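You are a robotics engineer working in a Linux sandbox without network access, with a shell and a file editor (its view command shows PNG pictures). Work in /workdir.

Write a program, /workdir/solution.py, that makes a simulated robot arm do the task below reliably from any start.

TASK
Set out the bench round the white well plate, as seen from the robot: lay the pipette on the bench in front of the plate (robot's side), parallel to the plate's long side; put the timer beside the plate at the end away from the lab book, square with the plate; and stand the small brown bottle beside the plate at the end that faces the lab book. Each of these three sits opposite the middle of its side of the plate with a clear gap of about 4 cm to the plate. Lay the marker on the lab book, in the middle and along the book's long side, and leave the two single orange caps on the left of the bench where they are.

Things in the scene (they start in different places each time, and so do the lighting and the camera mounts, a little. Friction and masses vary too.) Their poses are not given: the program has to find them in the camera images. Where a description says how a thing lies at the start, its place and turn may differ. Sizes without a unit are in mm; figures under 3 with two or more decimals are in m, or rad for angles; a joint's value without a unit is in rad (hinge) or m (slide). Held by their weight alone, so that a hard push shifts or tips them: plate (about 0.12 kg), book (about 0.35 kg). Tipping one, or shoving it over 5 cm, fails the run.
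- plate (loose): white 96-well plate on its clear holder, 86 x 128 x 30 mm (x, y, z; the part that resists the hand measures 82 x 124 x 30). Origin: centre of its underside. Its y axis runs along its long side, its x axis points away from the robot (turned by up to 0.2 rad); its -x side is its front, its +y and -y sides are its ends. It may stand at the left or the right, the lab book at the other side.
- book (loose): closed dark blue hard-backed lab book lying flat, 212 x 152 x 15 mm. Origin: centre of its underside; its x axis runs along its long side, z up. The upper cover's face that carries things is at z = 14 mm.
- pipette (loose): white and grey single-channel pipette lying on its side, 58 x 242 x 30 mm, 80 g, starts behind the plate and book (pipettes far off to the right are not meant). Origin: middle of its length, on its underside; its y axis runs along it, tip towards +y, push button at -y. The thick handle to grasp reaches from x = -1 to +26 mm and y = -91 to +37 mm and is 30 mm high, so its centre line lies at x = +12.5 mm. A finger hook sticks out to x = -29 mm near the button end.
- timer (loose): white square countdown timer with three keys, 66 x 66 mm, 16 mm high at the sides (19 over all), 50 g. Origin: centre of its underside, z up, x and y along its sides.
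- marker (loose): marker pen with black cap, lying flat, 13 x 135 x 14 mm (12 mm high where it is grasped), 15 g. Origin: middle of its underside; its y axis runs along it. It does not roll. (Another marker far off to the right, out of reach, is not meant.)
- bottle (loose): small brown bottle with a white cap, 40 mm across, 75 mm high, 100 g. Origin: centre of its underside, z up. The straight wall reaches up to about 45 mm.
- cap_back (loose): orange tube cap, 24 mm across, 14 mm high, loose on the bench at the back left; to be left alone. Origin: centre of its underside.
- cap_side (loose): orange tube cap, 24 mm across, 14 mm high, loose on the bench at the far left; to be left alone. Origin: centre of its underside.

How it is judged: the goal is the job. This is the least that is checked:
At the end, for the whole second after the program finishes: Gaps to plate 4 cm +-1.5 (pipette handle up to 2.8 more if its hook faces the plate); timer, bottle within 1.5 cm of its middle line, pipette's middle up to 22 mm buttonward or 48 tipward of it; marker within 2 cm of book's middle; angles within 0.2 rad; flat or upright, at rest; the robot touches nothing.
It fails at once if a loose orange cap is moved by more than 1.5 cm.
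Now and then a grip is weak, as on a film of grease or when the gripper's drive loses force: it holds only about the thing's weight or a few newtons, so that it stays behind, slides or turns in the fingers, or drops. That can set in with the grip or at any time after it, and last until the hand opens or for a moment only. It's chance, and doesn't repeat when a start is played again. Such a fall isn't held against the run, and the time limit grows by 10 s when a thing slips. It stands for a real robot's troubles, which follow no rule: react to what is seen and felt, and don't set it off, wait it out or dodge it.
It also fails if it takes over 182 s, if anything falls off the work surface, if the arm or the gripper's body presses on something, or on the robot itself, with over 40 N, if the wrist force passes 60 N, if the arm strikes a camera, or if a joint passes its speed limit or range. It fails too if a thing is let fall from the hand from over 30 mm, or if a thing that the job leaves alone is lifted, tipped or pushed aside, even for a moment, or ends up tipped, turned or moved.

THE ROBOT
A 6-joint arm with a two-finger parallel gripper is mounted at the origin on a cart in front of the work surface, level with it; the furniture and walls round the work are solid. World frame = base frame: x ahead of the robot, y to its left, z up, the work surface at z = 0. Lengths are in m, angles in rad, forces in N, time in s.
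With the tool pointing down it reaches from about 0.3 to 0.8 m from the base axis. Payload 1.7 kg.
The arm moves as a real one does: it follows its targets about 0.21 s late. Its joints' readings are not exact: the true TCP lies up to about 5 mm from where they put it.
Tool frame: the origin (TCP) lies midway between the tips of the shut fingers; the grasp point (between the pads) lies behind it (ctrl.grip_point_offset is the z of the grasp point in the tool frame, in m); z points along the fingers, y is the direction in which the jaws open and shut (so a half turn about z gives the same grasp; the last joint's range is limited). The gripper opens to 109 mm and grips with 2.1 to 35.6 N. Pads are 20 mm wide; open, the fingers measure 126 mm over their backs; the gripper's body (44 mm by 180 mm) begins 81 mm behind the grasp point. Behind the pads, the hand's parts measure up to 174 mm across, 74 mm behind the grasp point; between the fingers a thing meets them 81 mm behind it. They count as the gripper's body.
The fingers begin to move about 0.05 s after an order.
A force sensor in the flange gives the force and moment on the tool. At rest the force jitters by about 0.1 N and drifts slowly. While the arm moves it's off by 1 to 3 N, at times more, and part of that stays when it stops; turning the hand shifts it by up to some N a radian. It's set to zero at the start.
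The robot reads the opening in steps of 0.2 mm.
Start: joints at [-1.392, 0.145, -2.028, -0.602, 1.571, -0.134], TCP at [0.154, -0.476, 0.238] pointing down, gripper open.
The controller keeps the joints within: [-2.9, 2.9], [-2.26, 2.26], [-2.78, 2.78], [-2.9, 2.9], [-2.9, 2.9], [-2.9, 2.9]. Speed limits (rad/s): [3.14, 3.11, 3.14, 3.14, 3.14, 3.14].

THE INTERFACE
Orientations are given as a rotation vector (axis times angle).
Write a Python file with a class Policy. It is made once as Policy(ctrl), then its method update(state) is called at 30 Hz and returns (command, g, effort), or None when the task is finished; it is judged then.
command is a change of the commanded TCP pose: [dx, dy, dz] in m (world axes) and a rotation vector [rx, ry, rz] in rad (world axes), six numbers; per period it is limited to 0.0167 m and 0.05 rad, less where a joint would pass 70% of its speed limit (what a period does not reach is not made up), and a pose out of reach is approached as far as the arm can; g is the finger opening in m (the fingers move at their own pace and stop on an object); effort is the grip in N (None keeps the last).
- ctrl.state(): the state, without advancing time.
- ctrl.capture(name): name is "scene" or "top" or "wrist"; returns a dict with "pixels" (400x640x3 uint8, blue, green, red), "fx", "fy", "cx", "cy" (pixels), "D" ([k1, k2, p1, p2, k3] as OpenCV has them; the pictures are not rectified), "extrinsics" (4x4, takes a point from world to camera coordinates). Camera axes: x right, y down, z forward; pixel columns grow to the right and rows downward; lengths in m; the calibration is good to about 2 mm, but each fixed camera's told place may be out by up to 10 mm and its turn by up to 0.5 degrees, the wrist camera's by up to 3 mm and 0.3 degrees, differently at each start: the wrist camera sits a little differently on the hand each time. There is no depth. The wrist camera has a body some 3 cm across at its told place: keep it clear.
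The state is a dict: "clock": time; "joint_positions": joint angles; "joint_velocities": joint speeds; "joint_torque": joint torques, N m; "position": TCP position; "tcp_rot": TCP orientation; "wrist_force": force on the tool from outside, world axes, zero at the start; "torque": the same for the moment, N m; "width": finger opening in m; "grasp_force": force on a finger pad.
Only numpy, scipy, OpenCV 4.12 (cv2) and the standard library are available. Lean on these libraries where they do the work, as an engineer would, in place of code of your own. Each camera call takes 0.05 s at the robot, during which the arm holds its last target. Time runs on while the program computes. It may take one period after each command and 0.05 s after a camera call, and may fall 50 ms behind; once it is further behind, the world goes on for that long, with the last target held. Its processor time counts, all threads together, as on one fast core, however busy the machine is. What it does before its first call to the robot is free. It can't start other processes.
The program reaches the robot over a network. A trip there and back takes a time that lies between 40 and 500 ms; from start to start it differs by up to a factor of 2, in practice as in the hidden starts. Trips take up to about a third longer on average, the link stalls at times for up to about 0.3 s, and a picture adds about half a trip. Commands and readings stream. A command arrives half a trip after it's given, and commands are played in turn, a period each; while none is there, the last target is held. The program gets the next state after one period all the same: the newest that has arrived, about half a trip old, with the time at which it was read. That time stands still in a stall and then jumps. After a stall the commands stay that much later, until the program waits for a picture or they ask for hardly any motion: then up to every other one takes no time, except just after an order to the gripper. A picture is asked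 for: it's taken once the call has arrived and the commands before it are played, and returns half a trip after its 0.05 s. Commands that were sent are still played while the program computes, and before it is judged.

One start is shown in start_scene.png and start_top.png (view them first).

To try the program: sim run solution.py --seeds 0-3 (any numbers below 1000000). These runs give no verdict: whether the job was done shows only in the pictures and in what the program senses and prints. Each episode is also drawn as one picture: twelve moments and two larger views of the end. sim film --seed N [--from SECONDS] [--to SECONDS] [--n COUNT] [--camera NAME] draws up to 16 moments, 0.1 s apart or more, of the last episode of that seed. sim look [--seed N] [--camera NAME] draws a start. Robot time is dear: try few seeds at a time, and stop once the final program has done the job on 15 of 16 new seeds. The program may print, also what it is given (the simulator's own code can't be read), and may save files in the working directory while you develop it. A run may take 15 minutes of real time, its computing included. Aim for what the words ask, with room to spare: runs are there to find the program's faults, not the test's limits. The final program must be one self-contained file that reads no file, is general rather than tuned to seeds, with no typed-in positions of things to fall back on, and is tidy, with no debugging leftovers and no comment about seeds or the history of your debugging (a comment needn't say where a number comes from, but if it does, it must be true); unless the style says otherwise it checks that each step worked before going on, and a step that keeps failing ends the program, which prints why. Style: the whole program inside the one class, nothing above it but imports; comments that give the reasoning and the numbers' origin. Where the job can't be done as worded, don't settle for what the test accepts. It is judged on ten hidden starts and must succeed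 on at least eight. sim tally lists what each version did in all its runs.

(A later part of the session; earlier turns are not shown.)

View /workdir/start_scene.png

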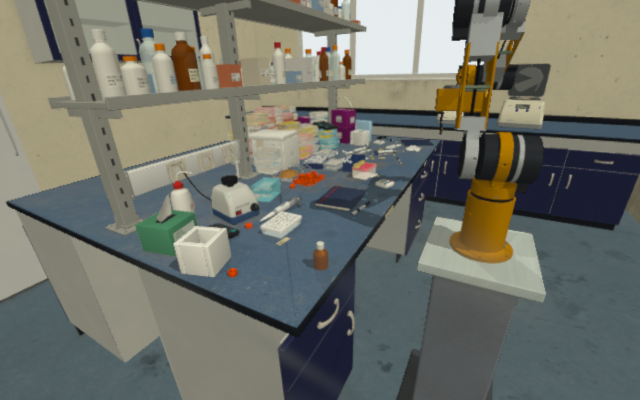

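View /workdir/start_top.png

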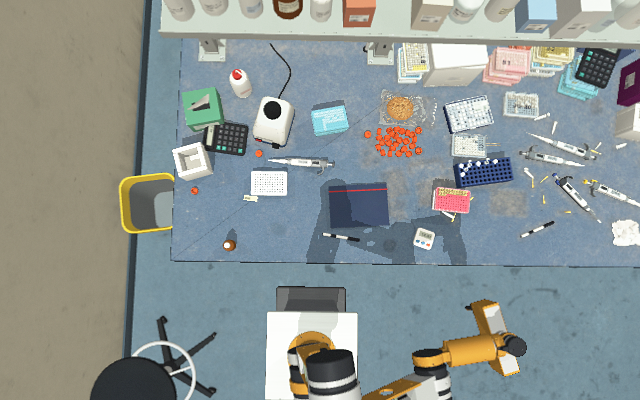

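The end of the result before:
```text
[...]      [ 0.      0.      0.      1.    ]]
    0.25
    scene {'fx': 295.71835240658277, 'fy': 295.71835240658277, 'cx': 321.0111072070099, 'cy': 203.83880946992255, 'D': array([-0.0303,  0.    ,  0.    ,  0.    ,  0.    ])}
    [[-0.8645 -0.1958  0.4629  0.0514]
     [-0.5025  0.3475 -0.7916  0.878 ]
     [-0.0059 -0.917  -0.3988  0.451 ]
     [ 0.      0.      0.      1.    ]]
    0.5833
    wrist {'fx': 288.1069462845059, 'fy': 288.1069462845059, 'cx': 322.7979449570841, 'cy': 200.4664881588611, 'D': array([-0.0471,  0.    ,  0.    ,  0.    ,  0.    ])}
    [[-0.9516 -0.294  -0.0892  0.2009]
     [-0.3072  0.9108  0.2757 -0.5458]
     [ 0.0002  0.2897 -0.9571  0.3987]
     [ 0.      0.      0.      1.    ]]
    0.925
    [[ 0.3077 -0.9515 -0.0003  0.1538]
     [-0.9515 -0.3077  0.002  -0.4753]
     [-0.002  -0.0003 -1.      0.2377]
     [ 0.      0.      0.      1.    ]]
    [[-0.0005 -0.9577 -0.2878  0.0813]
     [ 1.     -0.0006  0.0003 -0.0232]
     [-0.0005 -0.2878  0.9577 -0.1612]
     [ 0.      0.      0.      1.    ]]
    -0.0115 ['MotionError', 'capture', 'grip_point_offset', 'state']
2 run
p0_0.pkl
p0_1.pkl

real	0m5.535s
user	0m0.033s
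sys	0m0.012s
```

```bash
cd /workdir; cat > p1.py <<'E'
import numpy as np, pickle, time, os
from scipy.spatial.transform import Rotation as R
class Policy:
    def __init__(s,c):
        s.c=c; s.g=0.109; s.job=None
    def update(s,st):
        s.st=st
        if s.job is None:
            s.p=st['position'].copy(); s.r=R.from_rotvec(st['tcp_rot']); s.job=s.run()
        c=next(s.job,None)
        return None if c is None else (c,s.g,20)
    def move(s,p,yaw):
        r=R.from_euler('xz',[np.pi,yaw]); d=np.r_[np.array(p)-s.p,(r*s.r.inv()).as_rotvec()]
        T=max(np.linalg.norm(d[:3])/0.35,np.linalg.norm(d[3:])/1.2,0.3)*1.57
        n=int(T*30)+1; u=np.diff(0.5-0.5*np.cos(np.linspace(0,np.pi,n+1)))
        for k in u: yield d*k
        s.p=np.array(p); s.r=r
        e=[]
        for i in range(24):
            yield np.zeros(6); e.append(np.linalg.norm(s.st['position']-s.p)*1000)
        print(s.st['clock'],np.round(e[::2],1),(s.st['position']-s.p)*1000,(R.from_rotvec(s.st['tcp_rot'])*r.inv()).as_rotvec(),s.st['joint_positions'],s.st['wrist_force'])
    def run(s):
        np.set_printoptions(precision=3,suppress=True,linewidth=250)
        o={'top':s.c.capture('top'),'scene':s.c.capture('scene'),'w':[(s.st,s.c.capture('wrist'))]}
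        for p,y in [((.45,-.3,.2),0),((.45,0,.2),0),((.45,.3,.2),0),((.6,.2,.2),0),((.62,.05,.14),0),((.6,.05,.14),-1.57),((.45,.1,.14),-1.57)]:
            yield from s.move(p,y)
            o['w'].append((s.st,s.c.capture('wrist')))
        o['top2']=s.c.capture('top')
        s.g=0
        for i in range(45):
            yield np.zeros(6)
            if i%3==0: print(s.st['clock'],s.st['width'],s.st['grasp_force'],end=' | ')
        o['w'].append((s.st,s.c.capture('wrist')))
        pickle.dump(o,open('d/p1_%d.pkl'%(o['top']['extrinsics'][0,3]*1e6%10000),'wb'))
E
time sim run p1.py --seeds 2-4; ls -tr d
```

```text
seed 2: ran (23.45 s)
  peaks (forces smoothed over 0.04 s; joint_speed as a share of its limit): {'wrist_N': 0.97, 'joint_speed': 0.37}
  printed:
    3.8583 [71.6 57.4 42.9 29.1 19.2 12.4  6.7  3.9  2.5  2.   1.6  1.5] [-0.546 -0.777  1.053] [-0.    -0.002 -0.002] [-0.714  0.313 -1.964 -0.708  1.572 -0.712] [-0.72   1.652  0.575]
    6.5583 [89.5 70.  52.4 37.  22.8 13.4  7.3  4.   2.5  1.8  1.5  1.4] [ 0.17  -0.998  0.821] [ 0.    -0.002 -0.001] [-0.152  0.096 -2.257 -0.784  1.571 -0.151] [-0.292  1.313 -0.26 ]
    9.25 [90.3 68.4 51.  37.6 24.8 14.1  8.1  4.8  3.2  2.5  2.1  1.9] [ 0.247 -1.159  1.29 ] [ 0.    -0.003 -0.001] [ 0.462  0.312 -1.966 -0.71   1.57   0.463] [-0.288  1.409 -0.191]
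    11.4167 [109.4  88.7  71.1  52.   33.1  21.2  11.4   5.9   3.    1.8   1.5   1.5] [-0.441  0.189  1.359] [-0.001 -0.003  0.001] [ 0.217  0.523 -1.623 -0.577  1.569  0.216] [-0.425  2.146  0.106]
    13.4833 [117.3  94.7  76.1  52.8  34.4  21.3  10.9   5.3   3.    2.3   2.1   1.9] [0.187 0.62  1.578] [-0.    -0.003  0.001] [-0.026  0.605 -1.734 -0.771  1.571 -0.027] [-0.606  2.069  0.251]
    16.8583 [3.9 3.6 3.4 3.3 3.3 3.3 3.1 2.5 1.3 0.6 0.3 0.6] [ 0.03  -0.54   0.434] [-0.002  0.001  0.001] [-0.028  0.567 -1.811 -0.806  1.569  1.541] [-0.57  -1.055 -0.424]
    18.9167 [115.1  96.   75.8  53.6  36.2  23.8  13.    7.7   5.    3.3   2.3   1.6] [ 0.737 -1.139  0.479] [-0.002  0.001 -0.001] [ 0.072  0.297 -2.312 -1.037  1.569  1.643] [-0.088 -0.43   0.082]
    20.0 0.10880000000000001 0.0 | 20.1 0.10880000000000001 0.0 | 20.2 0.10880000000000001 0.0 | 20.3083 0.10880000000000001 0.0 | 20.4083 0.10353000000000001 0.0 | 20.5083 0.08925000000000001 0.0 | 20.6 0.07497000000000001 0.0 | 20.7 0.05933000000000001 0.0 | 20.8083 0.042330000000000007 0.0 | 20.9 0.027880000000000002 0.0 | 21.0 0.012240000000000001 0.0 | 21.1083 0.0015300000000000001 0.0 | 21.2 0.00051 0.0 | 21.3 0.00051 0.0 | 21.4 0.00051 0.0 | 
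seed 3: ran (21.61 s)
  peaks (forces smoothed over 0.04 s; joint_speed as a share of its limit): {'wrist_N': 0.97, 'joint_speed': 0.37}
  printed:
    3.4583 [48.2 33.4 22.7 14.1  8.2  4.8  3.1  2.1  1.7  1.6  1.4  1.3] [-0.286 -0.679  0.979] [-0.    -0.002 -0.001] [-0.714  0.314 -1.963 -0.708  1.572 -0.713] [-2.498 -0.357 -0.552]
    6.0 [56.6 42.5 27.2 16.6  9.2  5.   3.1  2.   1.6  1.4  1.3  1.2] [ 0.13  -0.814  0.831] [ 0.    -0.002 -0.001] [-0.151  0.096 -2.257 -0.784  1.571 -0.15 ] [-1.832 -0.375 -0.504]
    8.5417 [59.5 43.2 29.4 18.4 10.8  6.2  3.9  2.8  2.2  2.   1.7  1.5] [ 0.226 -0.889  1.126] [ 0.    -0.003 -0.001] [ 0.463  0.313 -1.965 -0.71   1.57   0.464] [-1.937 -0.601 -0.527]
    10.5583 [78.1 57.9 39.7 24.6 14.8  7.1  4.1  2.1  1.6  1.5  1.4  1.3] [-0.225 -0.061  1.176] [-0.001 -0.003  0.001] [ 0.216  0.523 -1.622 -0.577  1.57   0.216] [-2.372  0.605 -0.634]
    12.45 [84.1 65.6 45.6 26.5 15.4  7.6  3.6  2.6  2.2  2.   1.7  1.5] [0.137 0.279 1.293] [-0.    -0.002  0.001] [-0.027  0.605 -1.735 -0.771  1.571 -0.028] [-1.778  0.117 -0.267]
    15.6917 [3.5 3.3 3.3 3.3 3.3 2.8 1.8 0.9 0.3 0.5 0.7 0.8] [ 0.055 -0.571  0.63 ] [-0.002  0.001  0.   ] [-0.028  0.566 -1.811 -0.806  1.569  1.542] [ 0.611 -0.486 -0.713]
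    17.5917 [86.  63.3 44.6 28.7 18.3 10.7  6.2  4.3  2.7  2.   1.4  1.2] [ 0.421 -0.842  0.561] [-0.002  0.001 -0.001] [ 0.072  0.296 -2.313 -1.038  1.569  1.643] [ 0.704 -0.469 -0.525]
    18.3667 0.10880000000000001 0.0 | 18.4667 0.10880000000000001 0.0 | 18.575 0.10880000000000001 0.0 | 18.6667 0.10353000000000001 0.0 | 18.775 0.08789000000000001 0.0 | 18.8667 0.07378000000000001 0.0 | 18.9667 0.05797000000000001 0.0 | 19.075 0.040970000000000006 0.0 | 19.1667 0.026690000000000002 0.0 | 19.2667 0.01088 0.0 | 19.3667 0.0015300000000000001 0.0 | 19.475 0.00051 0.0 | 19.5667 0.00051 0.0 | 19.6667 0.00051 0.0 | 19.775 0.00051 0.0 | 
seed 4: ran (22.53 s)
  peaks (forces smoothed over 0.04 s; joint_speed as a share of its limit): {'wrist_N': 0.97, 'joint_speed': 0.37}
  printed:
    3.6667 [61.4 44.7 31.9 22.7 13.3  7.7  4.4  2.9  2.1  1.7  1.5  1.4] [-0.385 -0.725  1.006] [-0.    -0.002 -0.001] [-0.714  0.314 -1.964 -0.708  1.572 -0.713] [ 4.358 -1.249 -0.208]
    6.2833 [74.7 54.4 38.7 27.1 15.5  8.5  4.6  2.8  1.9  1.5  1.4  1.3] [ 0.153 -0.901  0.821] [ 0.    -0.002 -0.001] [-0.151  0.096 -2.257 -0.784  1.571 -0.151] [ 4.156 -1.95   0.035]
    8.9 [73.1 55.1 41.2 26.3 17.2 10.   5.8  3.7  2.6  2.2  1.9  1.7] [ 0.265 -1.041  1.199] [-0.    -0.003 -0.001] [ 0.463  0.312 -1.965 -0.71   1.569  0.464] [ 4.474 -1.892  0.15 ]
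    10.9833 [96.4 78.1 55.4 37.6 23.  13.6  6.5  3.7  2.   1.6  1.5  1.4] [-0.315  0.051  1.305] [-0.001 -0.003  0.001] [ 0.217  0.523 -1.622 -0.577  1.569  0.216] [ 4.269 -0.701 -0.122]
    12.975 [102.4  78.8  57.9  41.   24.7  11.9   6.4   3.2   2.4   2.1   1.9   1.6] [0.175 0.43  1.438] [-0.    -0.003  0.001] [-0.026  0.605 -1.734 -0.771  1.571 -0.027] [ 4.299 -1.097  0.388]
    16.275 [3.6 3.4 3.3 3.3 3.3 3.3 2.7 1.7 0.7 0.3 0.5 0.8] [ 0.049 -0.572  0.538] [-0.002  0.001  0.   ] [-0.028  0.566 -1.811 -0.806  1.569  1.541] [-0.63   1.21  -0.784]
    18.2667 [101.6  80.   60.4  44.2  26.8  17.    9.3   5.9   3.9   2.6   1.8   1.4] [ 0.537 -0.977  0.493] [-0.002  0.001 -0.001] [ 0.072  0.296 -2.313 -1.037  1.569  1.643] [ 0.297  0.491 -0.15 ]
    19.1833 0.10880000000000001 0.0 | 19.2917 0.10880000000000001 0.0 | 19.3833 0.10880000000000001 0.0 | 19.4917 0.10761000000000001 0.0 | 19.5917 0.09554000000000001 0.0 | 19.6833 0.0816 0.0 | 19.7917 0.0646 0.0 | 19.8833 0.05015 0.0 | 19.9917 0.03315 0.0 | 20.0833 0.01887 0.0 | 20.1917 0.0034000000000000002 0.0 | 20.2917 0.00051 0.0 | 20.3833 0.00051 0.0 | 20.4833 0.00051 0.0 | 20.5917 0.00051 0.0 | 
seed 2 drawn, picture: /workdir/pics/film_5_2.png
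seed 3 drawn, picture: /workdir/pics/film_5_3.png
seed 4 drawn, picture: /workdir/pics/film_5_4.png
3 run
p0_0.pkl
p0_1.pkl
p1_7423.pkl
p1_3373.pkl
p1_6828.pkl

real	0m31.265s
user	0m0.033s
sys	0m0.004s
```

```bash
cd /workdir; python3 -c "
import cv2,numpy as np,pickle
for f in ('7423','3373'):
  o=pickle.load(open(f'd/p1_{f}.pkl','rb'))
  ims=[w[1]['pixels'] for w in o['w'][1:]]+[o['top2']['pixels']]
  cv2.imwrite(f'm{f}.png',np.vstack([np.hstack(ims[i:i+3]) for i in range(0,9,3)]))"
```

View /workdir/m7423.png

View /workdir/m3373.png

View /workdir/pics/film_5_4.png

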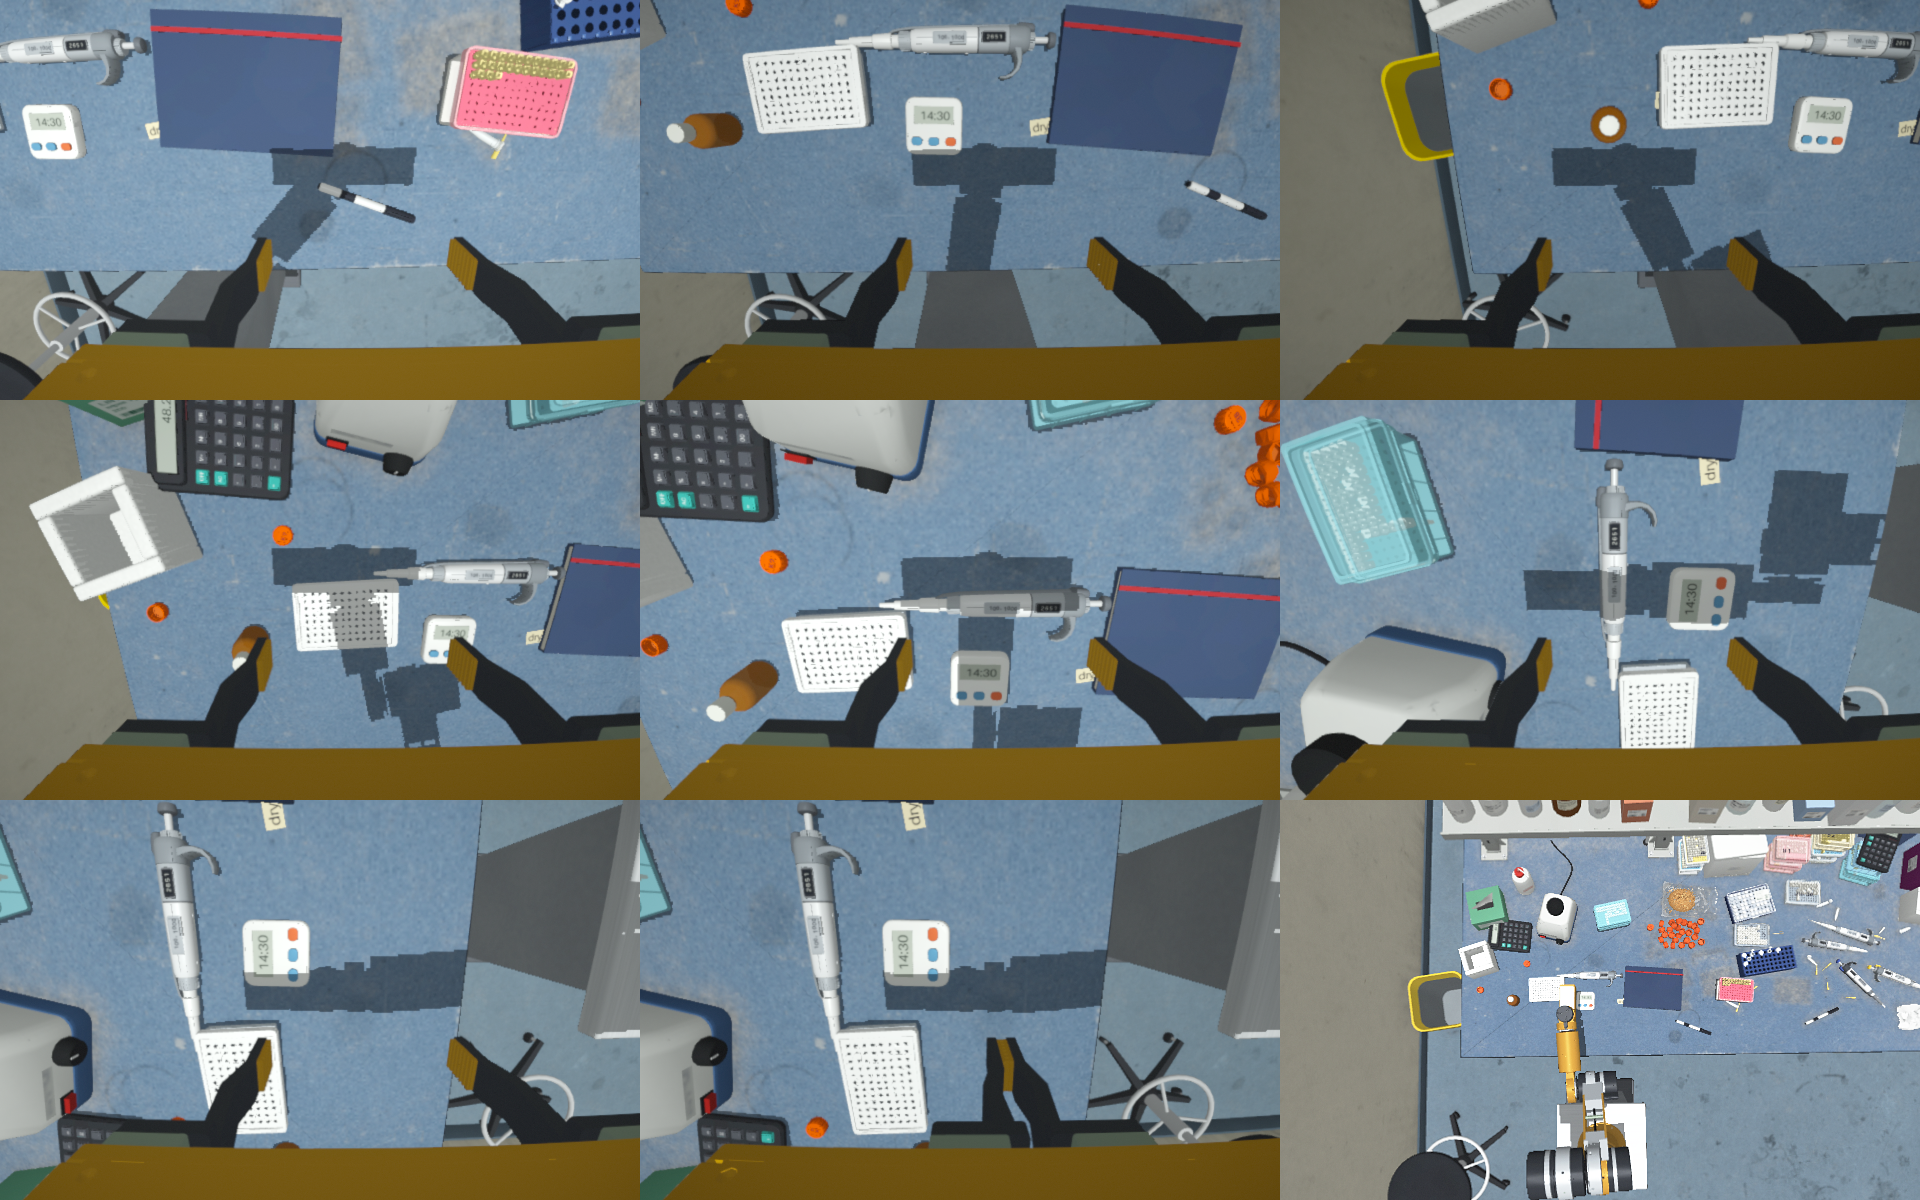

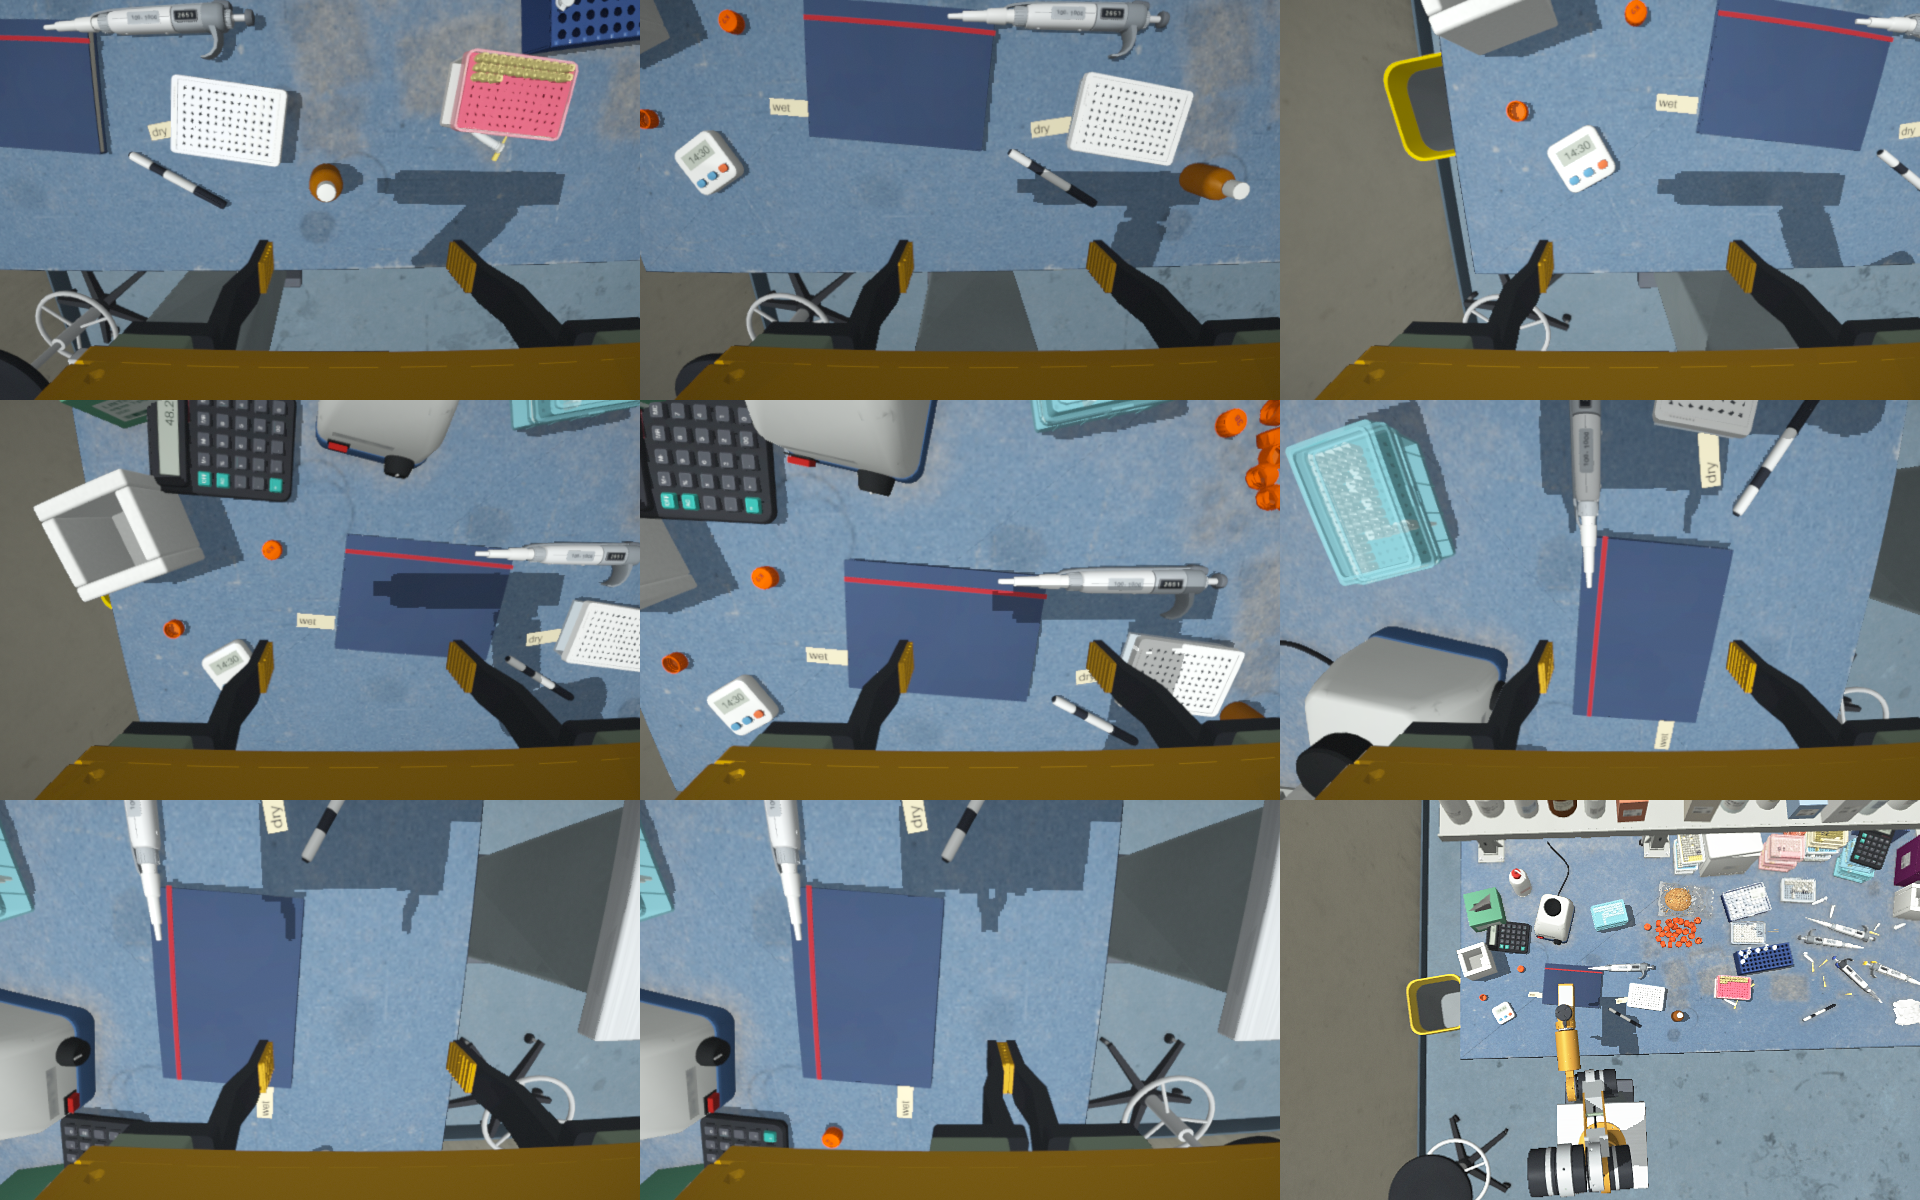

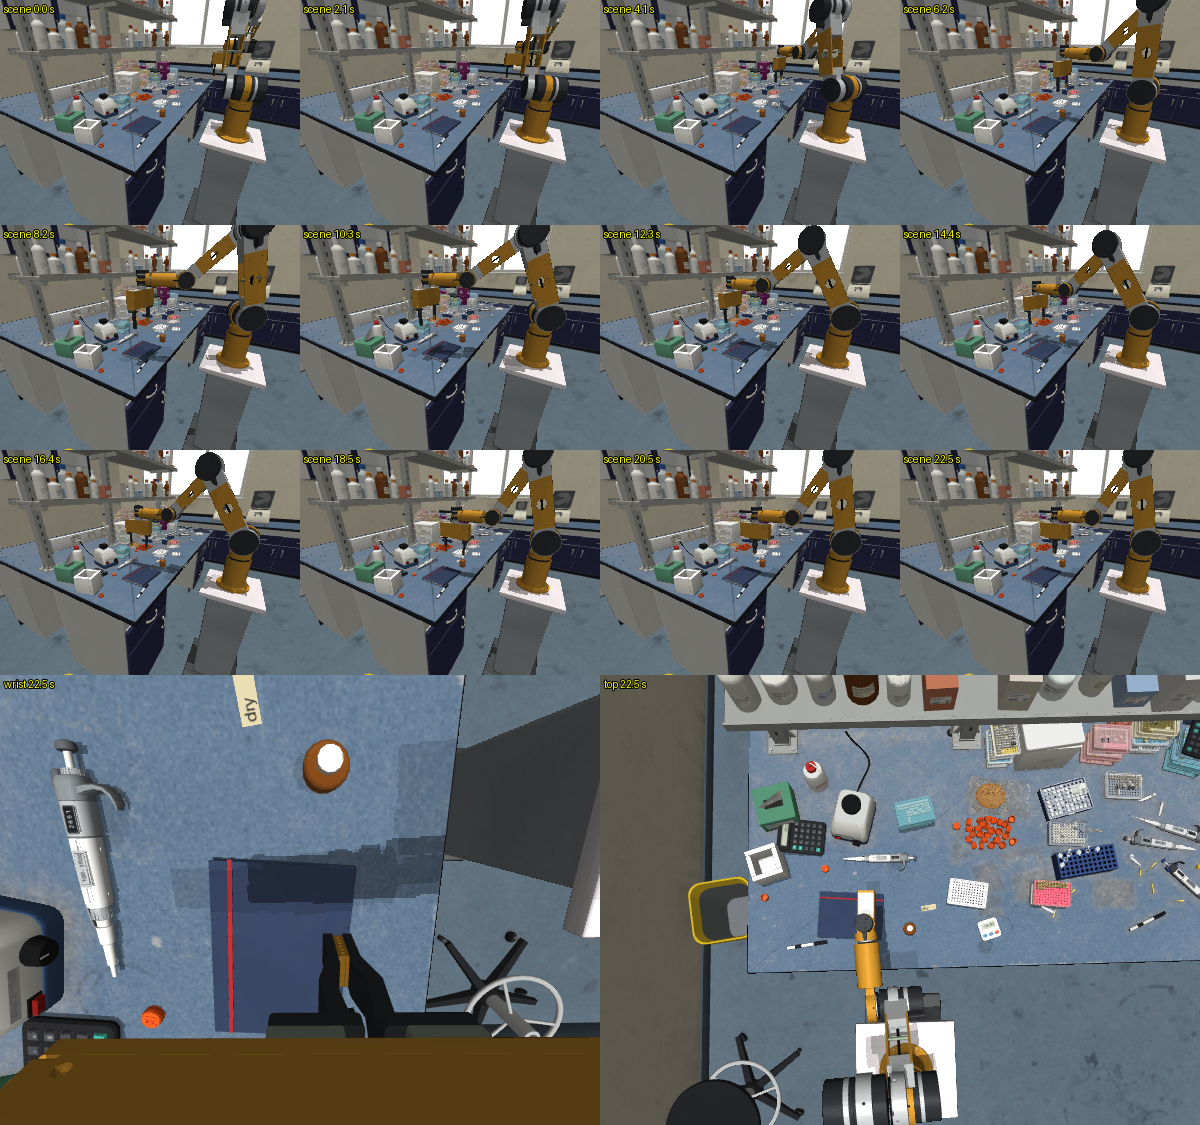

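```bash
cd /workdir; cat > u.py <<'E'
import cv2,numpy as np,pickle
def proj(c,P):
    E=c['extrinsics'];Q=P@E[:3,:3].T+E[:3,3];x=Q[...,0]/Q[...,2];y=Q[...,1]/Q[...,2];k=1+c['D'][0]*(x*x+y*y)
    return np.stack([x*k*c['fx']+c['cx'],y*k*c['fy']+c['cy']],-1)
def rect(c,x0,x1,y0,y1,z,r,grid=None):
    X,Y=np.meshgrid(np.arange(x1,x0+1e-9,-r),np.arange(y1,y0+1e-9,-r),indexing='ij')
    m=proj(c,np.stack([X,Y,X*0+z],-1)).astype('f4')
    im=cv2.remap(c['pixels'],m,None,cv2.INTER_LINEAR)
    if grid:
        for x in np.arange(np.ceil(x0/grid)*grid,x1,grid):
            i=int(round((x1-x)/r)); cv2.line(im,(0,i),(9999,i),(0,200,0)); cv2.putText(im,'%.2f'%x,(0,i-2),0,.4,(0,255,255))
        for y in np.arange(np.ceil(y0/grid)*grid,y1,grid):
            i=int(round((y1-y)/r)); cv2.line(im,(i,0),(i,9999),(0,200,0)); cv2.putText(im,'%.2f'%y,(i+2,10),0,.4,(0,255,255))
    return im
def ray(c,uv):
    K=np.array([[c['fx'],0,c['cx']],[0,c['fy'],c['cy']],[0,0,1]]);p=cv2.undistortPoints(np.array([[uv]],'f8'),K,c['D'])[0,0]
    T=np.linalg.inv(c['extrinsics']);d=T[:3,:3]@np.r_[p,1];return T[:3,3],d/np.linalg.norm(d)
def tri(*a):
    A=np.zeros((3,3));b=np.zeros(3)
    for c,uv in a:
        o,d=ray(c,uv);M=np.eye(3)-np.outer(d,d);A+=M;b+=M@o
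    return np.linalg.solve(A,b).round(4)
def L(f): return pickle.load(open(f'd/p1_{f}.pkl','rb'))
E
python3 -c "
from u import *
o=L(6828)
cv2.imwrite('a.png',rect(o['top'],.2,.95,-.8,.6,0,.001,.1))
o=L(7423);W=[w[1] for w in o['w']]
o2=L(6828);V=[w[1] for w in o2['w']]
print('tip',tri((W[4],(375,174)),(W[5],(240,206)),(W[6],(334,290)),(W[2],(196,42))))
print('box corner',tri((W[4],(81,200)),(o['scene'],(184,240))), tri((W[4],(81,200)),(W[3],(145,22))))
print('pink',tri((W[1],(562,140)),(W[0],(47,142))))
print('vortex top',tri((o['top'],(275,104)),(W[6],(45,365))))
print('bottle cap',tri((W[2],(35,132)),(W[3],(329,125)),(W[5],(76,312))))
print('plate corner',tri((W[2],(119,133)),(W[3],(381,129)),(W[4],(298,251))))
a=rect(V[7],.58,.76,-.05,.25,.015,.0004,.02);b=rect(W[3],.45,.63,.08,.38,.03,.0004,.02)
c=rect(W[1],.28,.46,-.5,-.2,.007,.0004,.02);d=rect(W[2],.4,.58,-.08,.22,.016,.0004,.02)
cv2.imwrite('b.png',np.vstack([np.hstack([a,b]),np.hstack([c,d])]))
"
```

View /workdir/a.png

View /workdir/b.png

```text
tip [0.6104 0.1596 0.0181]
box corner [0.6117 0.4906 0.09  ] [0.6047 0.465  0.1006]
pink [ 0.4909 -0.4521  0.1203]
vortex top [0.8358 0.1415 0.1445]
bottle cap [0.5199 0.3159 0.0754]
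plate corner [0.5148 0.2559 0.0309]
```

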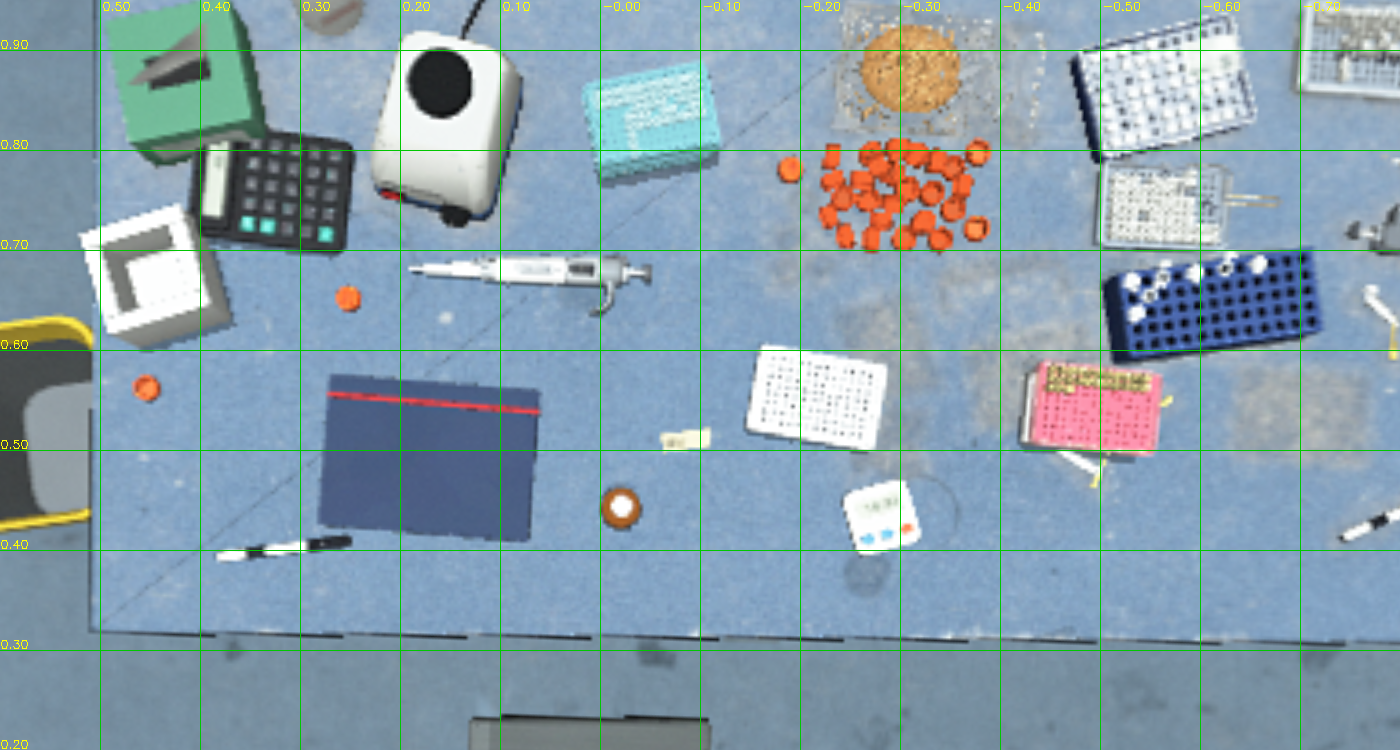

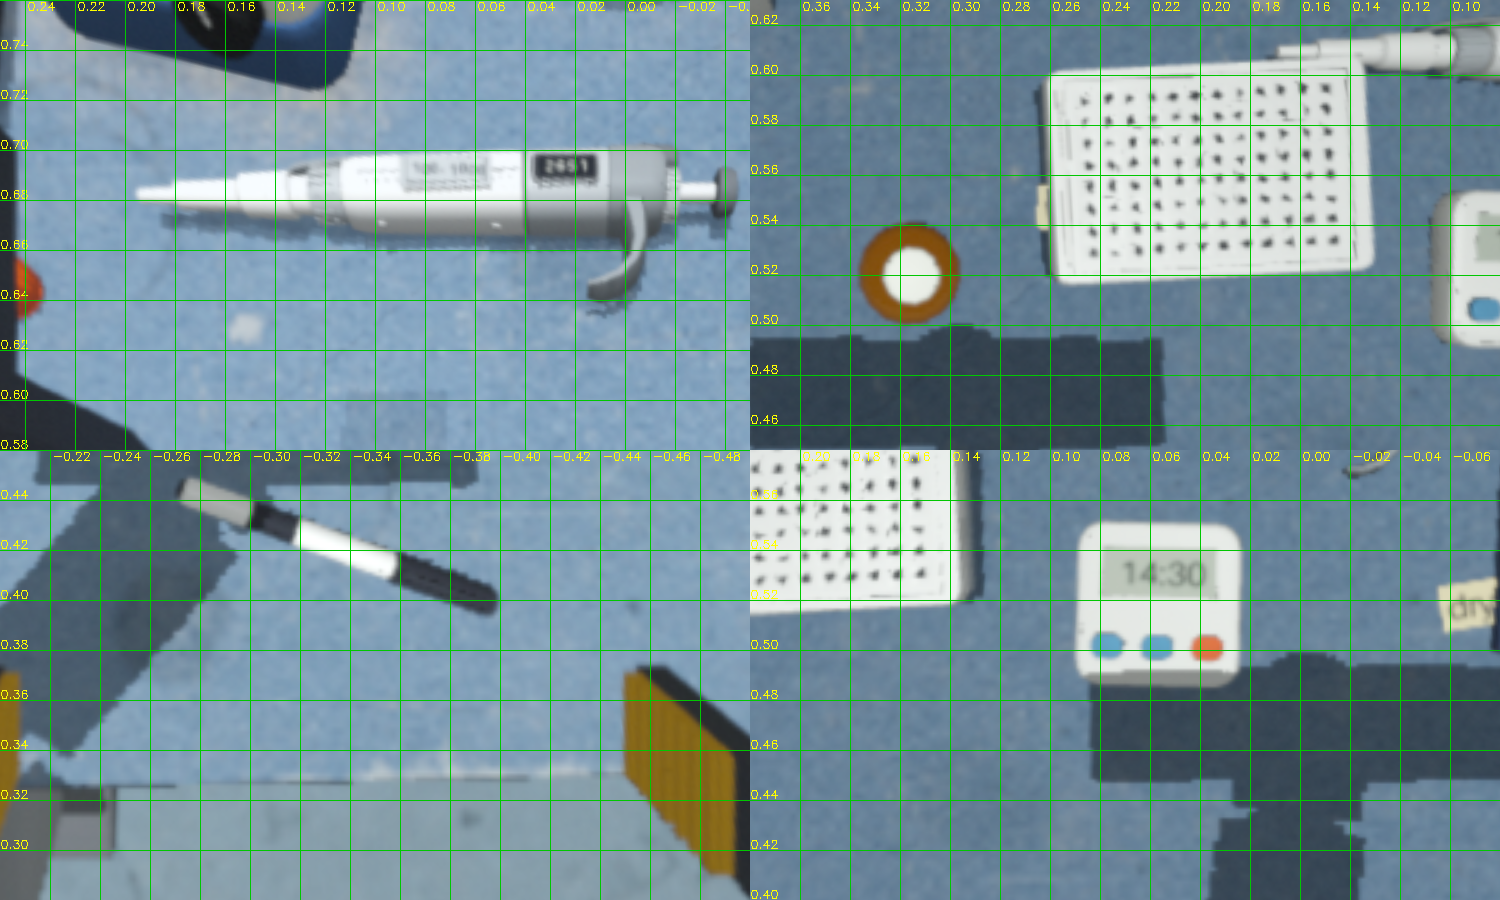

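```bash
cd /workdir; python3 -c "
from u import *
np.set_printoptions(precision=2,suppress=True)
def F(p):
    l=np.log(p.astype('f4')+10);return np.stack([l[...,2],l[...,2]-l[...,0],l[...,1]-(l[...,0]+l[...,2])/2],-1)
o=L(7423);W=[w[1]['pixels'] for w in o['w']];o3=L(3373);V=[w[1]['pixels'] for w in o3['w']]
def s(im,d):
    b=None
    for k,(u,v) in d.items():
        p=im[v-1:v+2,u-1:u+2].reshape(-1,3);f=np.median(F(p),0)
        if b is None:b=f
        print(k,np.median(p,0),f-b)
    print()
s(W[2],dict(bench=(150,200),shadow=(340,165),book=(500,90),white=(295,102),disp=(280,112),brown=(80,130),cap=(35,132),pip=(285,35),grey=(380,35),red=(520,35),key=(277,141),okey=(310,141),blk=(617,211),label=(396,131)))
s(V[1],dict(bench=(150,230),shadow=(480,187),book=(40,90),white=(180,100),brown=(322,172),stain=(330,100),pink=(520,115),blk=(215,198)))
s(W[4],dict(bench=(230,200),cap=(283,135),cap2=(158,212)))
s(cv2.imread('start_top.png'),dict(bench=(280,230),shadow=(330,250),book=(360,208),white=(254,180),brown=(232,246),cap=(259,153),stain=(508,203)))
ims=[]
for im in (W[1],V[5],cv2.imread('start_top.png')):
    f=F(im);ims.append(np.hstack([(f[...,0]-3.5)*120,(f[...,1]+.7)*280,(f[...,2]+.12)*1200]))
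cv2.imwrite('a.png',np.vstack(ims).clip(0,255).astype('u1'))
"
```

View /workdir/a.png

```text
bench [152. 129. 103.] [0. 0. 0.]
shadow [85. 72. 56.] [-0.54  0.   -0.  ]
book [109.  78.  60.] [-0.48 -0.17 -0.06]
white [230. 234. 230.] [ 0.75  0.37 -0.01]
disp [182. 194. 185.] [0.55 0.38 0.02]
brown [19. 50. 79.] [-0.24  1.49  0.12]
cap [212. 220. 215.] [ 0.69  0.38 -0.  ]
pip [220. 220. 216.] [ 0.69  0.35 -0.02]
grey [154. 149. 139.] [ 0.28  0.28 -0.01]
red [ 52.  48. 169.] [ 0.46  1.42 -0.62]
key [197. 163. 100.] [-0.03 -0.26  0.11]
okey [ 70. 117. 222.] [ 0.72  1.43 -0.1 ]
blk [50. 42. 40.] [-0.82  0.18 -0.08]
label [157. 184. 188.] [0.56 0.54 0.04]

bench [163. 138. 111.] [0. 0. 0.]
shadow [97. 80. 63.] [-0.51 -0.02 -0.  ]
book [111.  79.  60.] [-0.55 -0.19 -0.06]
white [252. 249. 245.] [ 0.75  0.33 -0.02]
brown [  7.  85. 141.] [0.22 2.55 0.61]
stain [146. 134. 122.] [ 0.09  0.19 -0.03]
pink [136. 112. 230.] [ 0.68  0.85 -0.45]
blk [44. 37. 34.] [-1.01  0.16 -0.07]

bench [166. 140. 112.] [0. 0. 0.]
cap [  1. 101. 230.] [0.68 3.45 0.76]
cap2 [ 40. 123. 232.] [0.68 1.94 0.17]

bench [155. 137. 111.] [0. 0. 0.]
shadow [128. 112.  92.] [-0.17 -0.01 -0.  ]
book [111.  83.  68.] [-0.44 -0.15 -0.08]
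white [254. 255. 254.] [ 0.78  0.29 -0.03]
brown [ 39.  92. 156.] [0.32 1.47 0.08]
cap [ 58. 115. 254.] [ 0.78  1.64 -0.11]
stain [151. 159. 158.] [ 0.33  0.34 -0.01]
```

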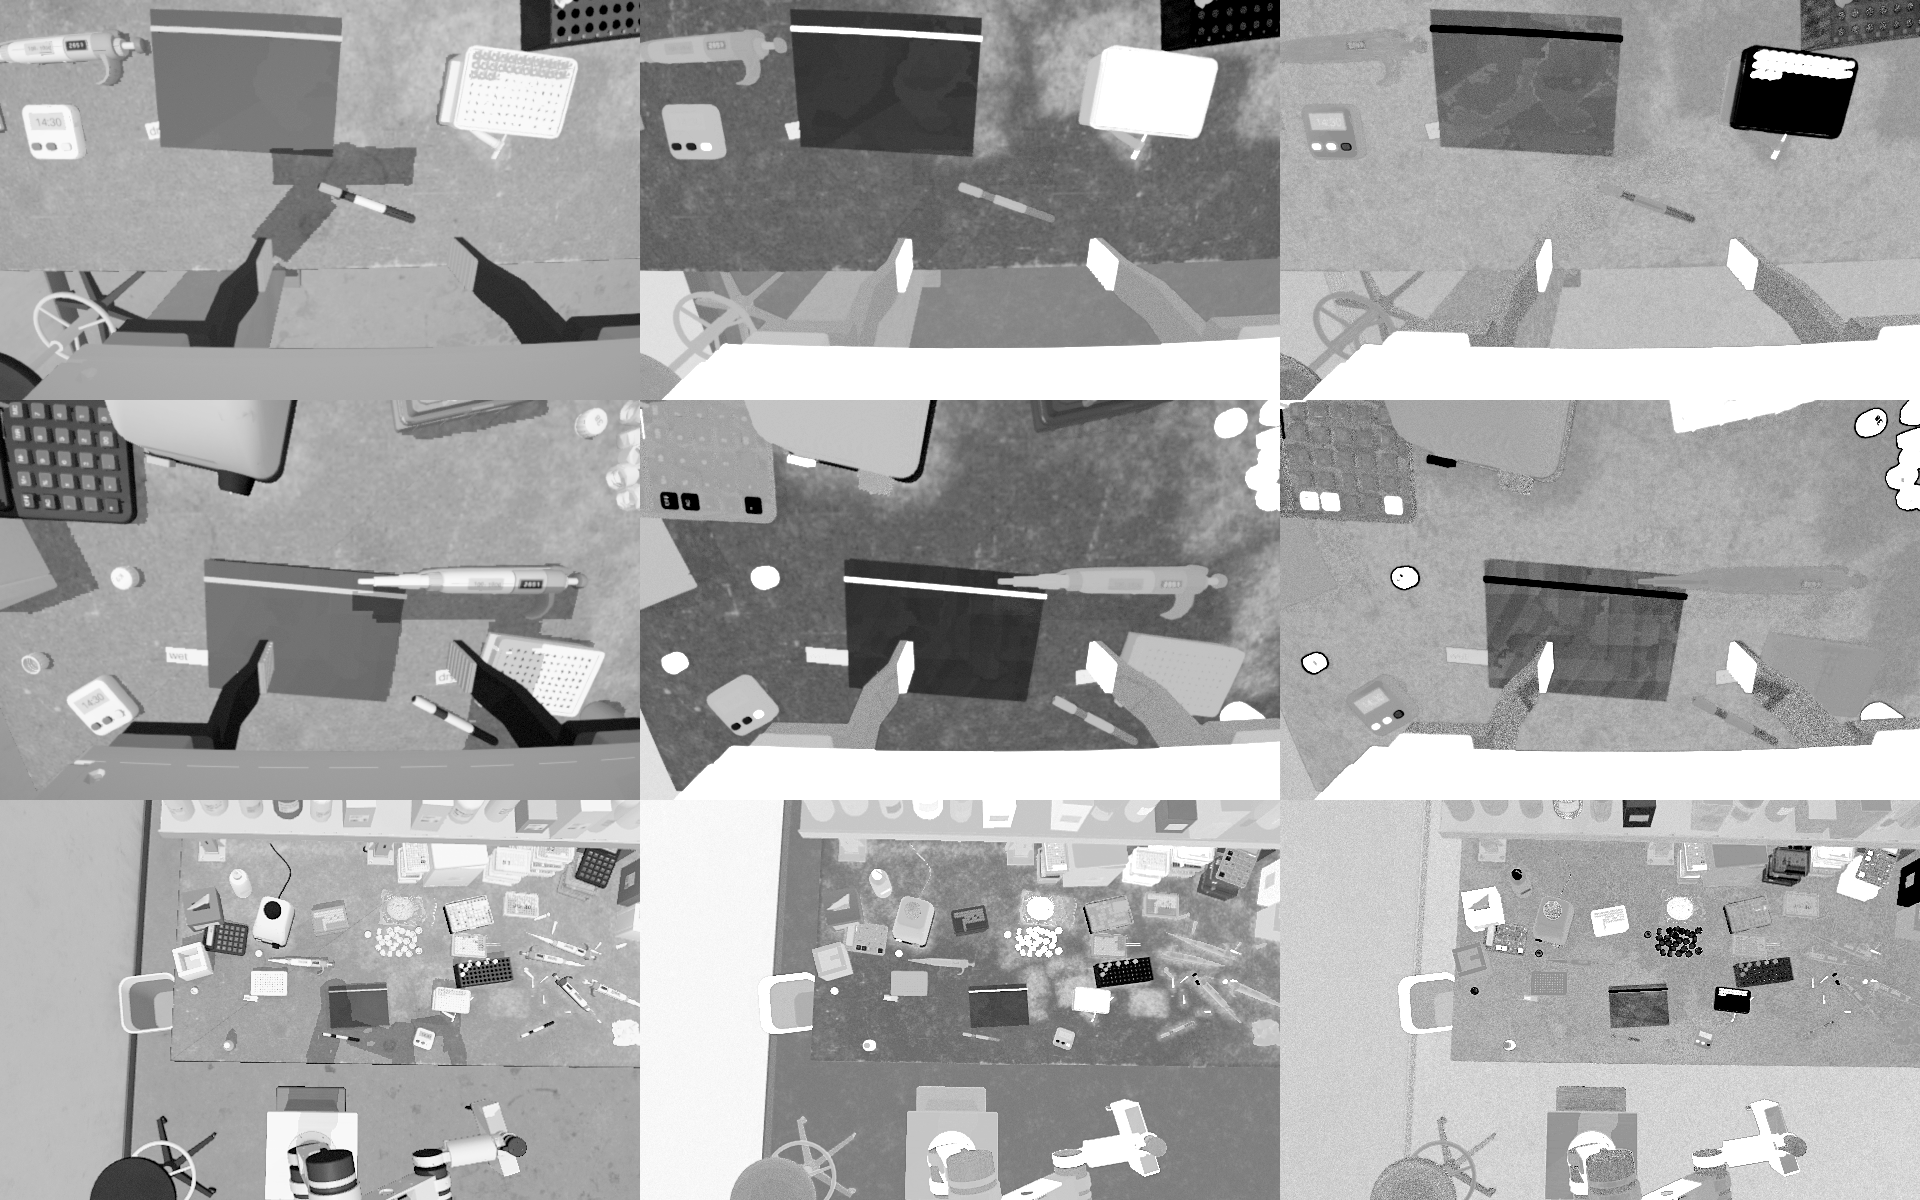

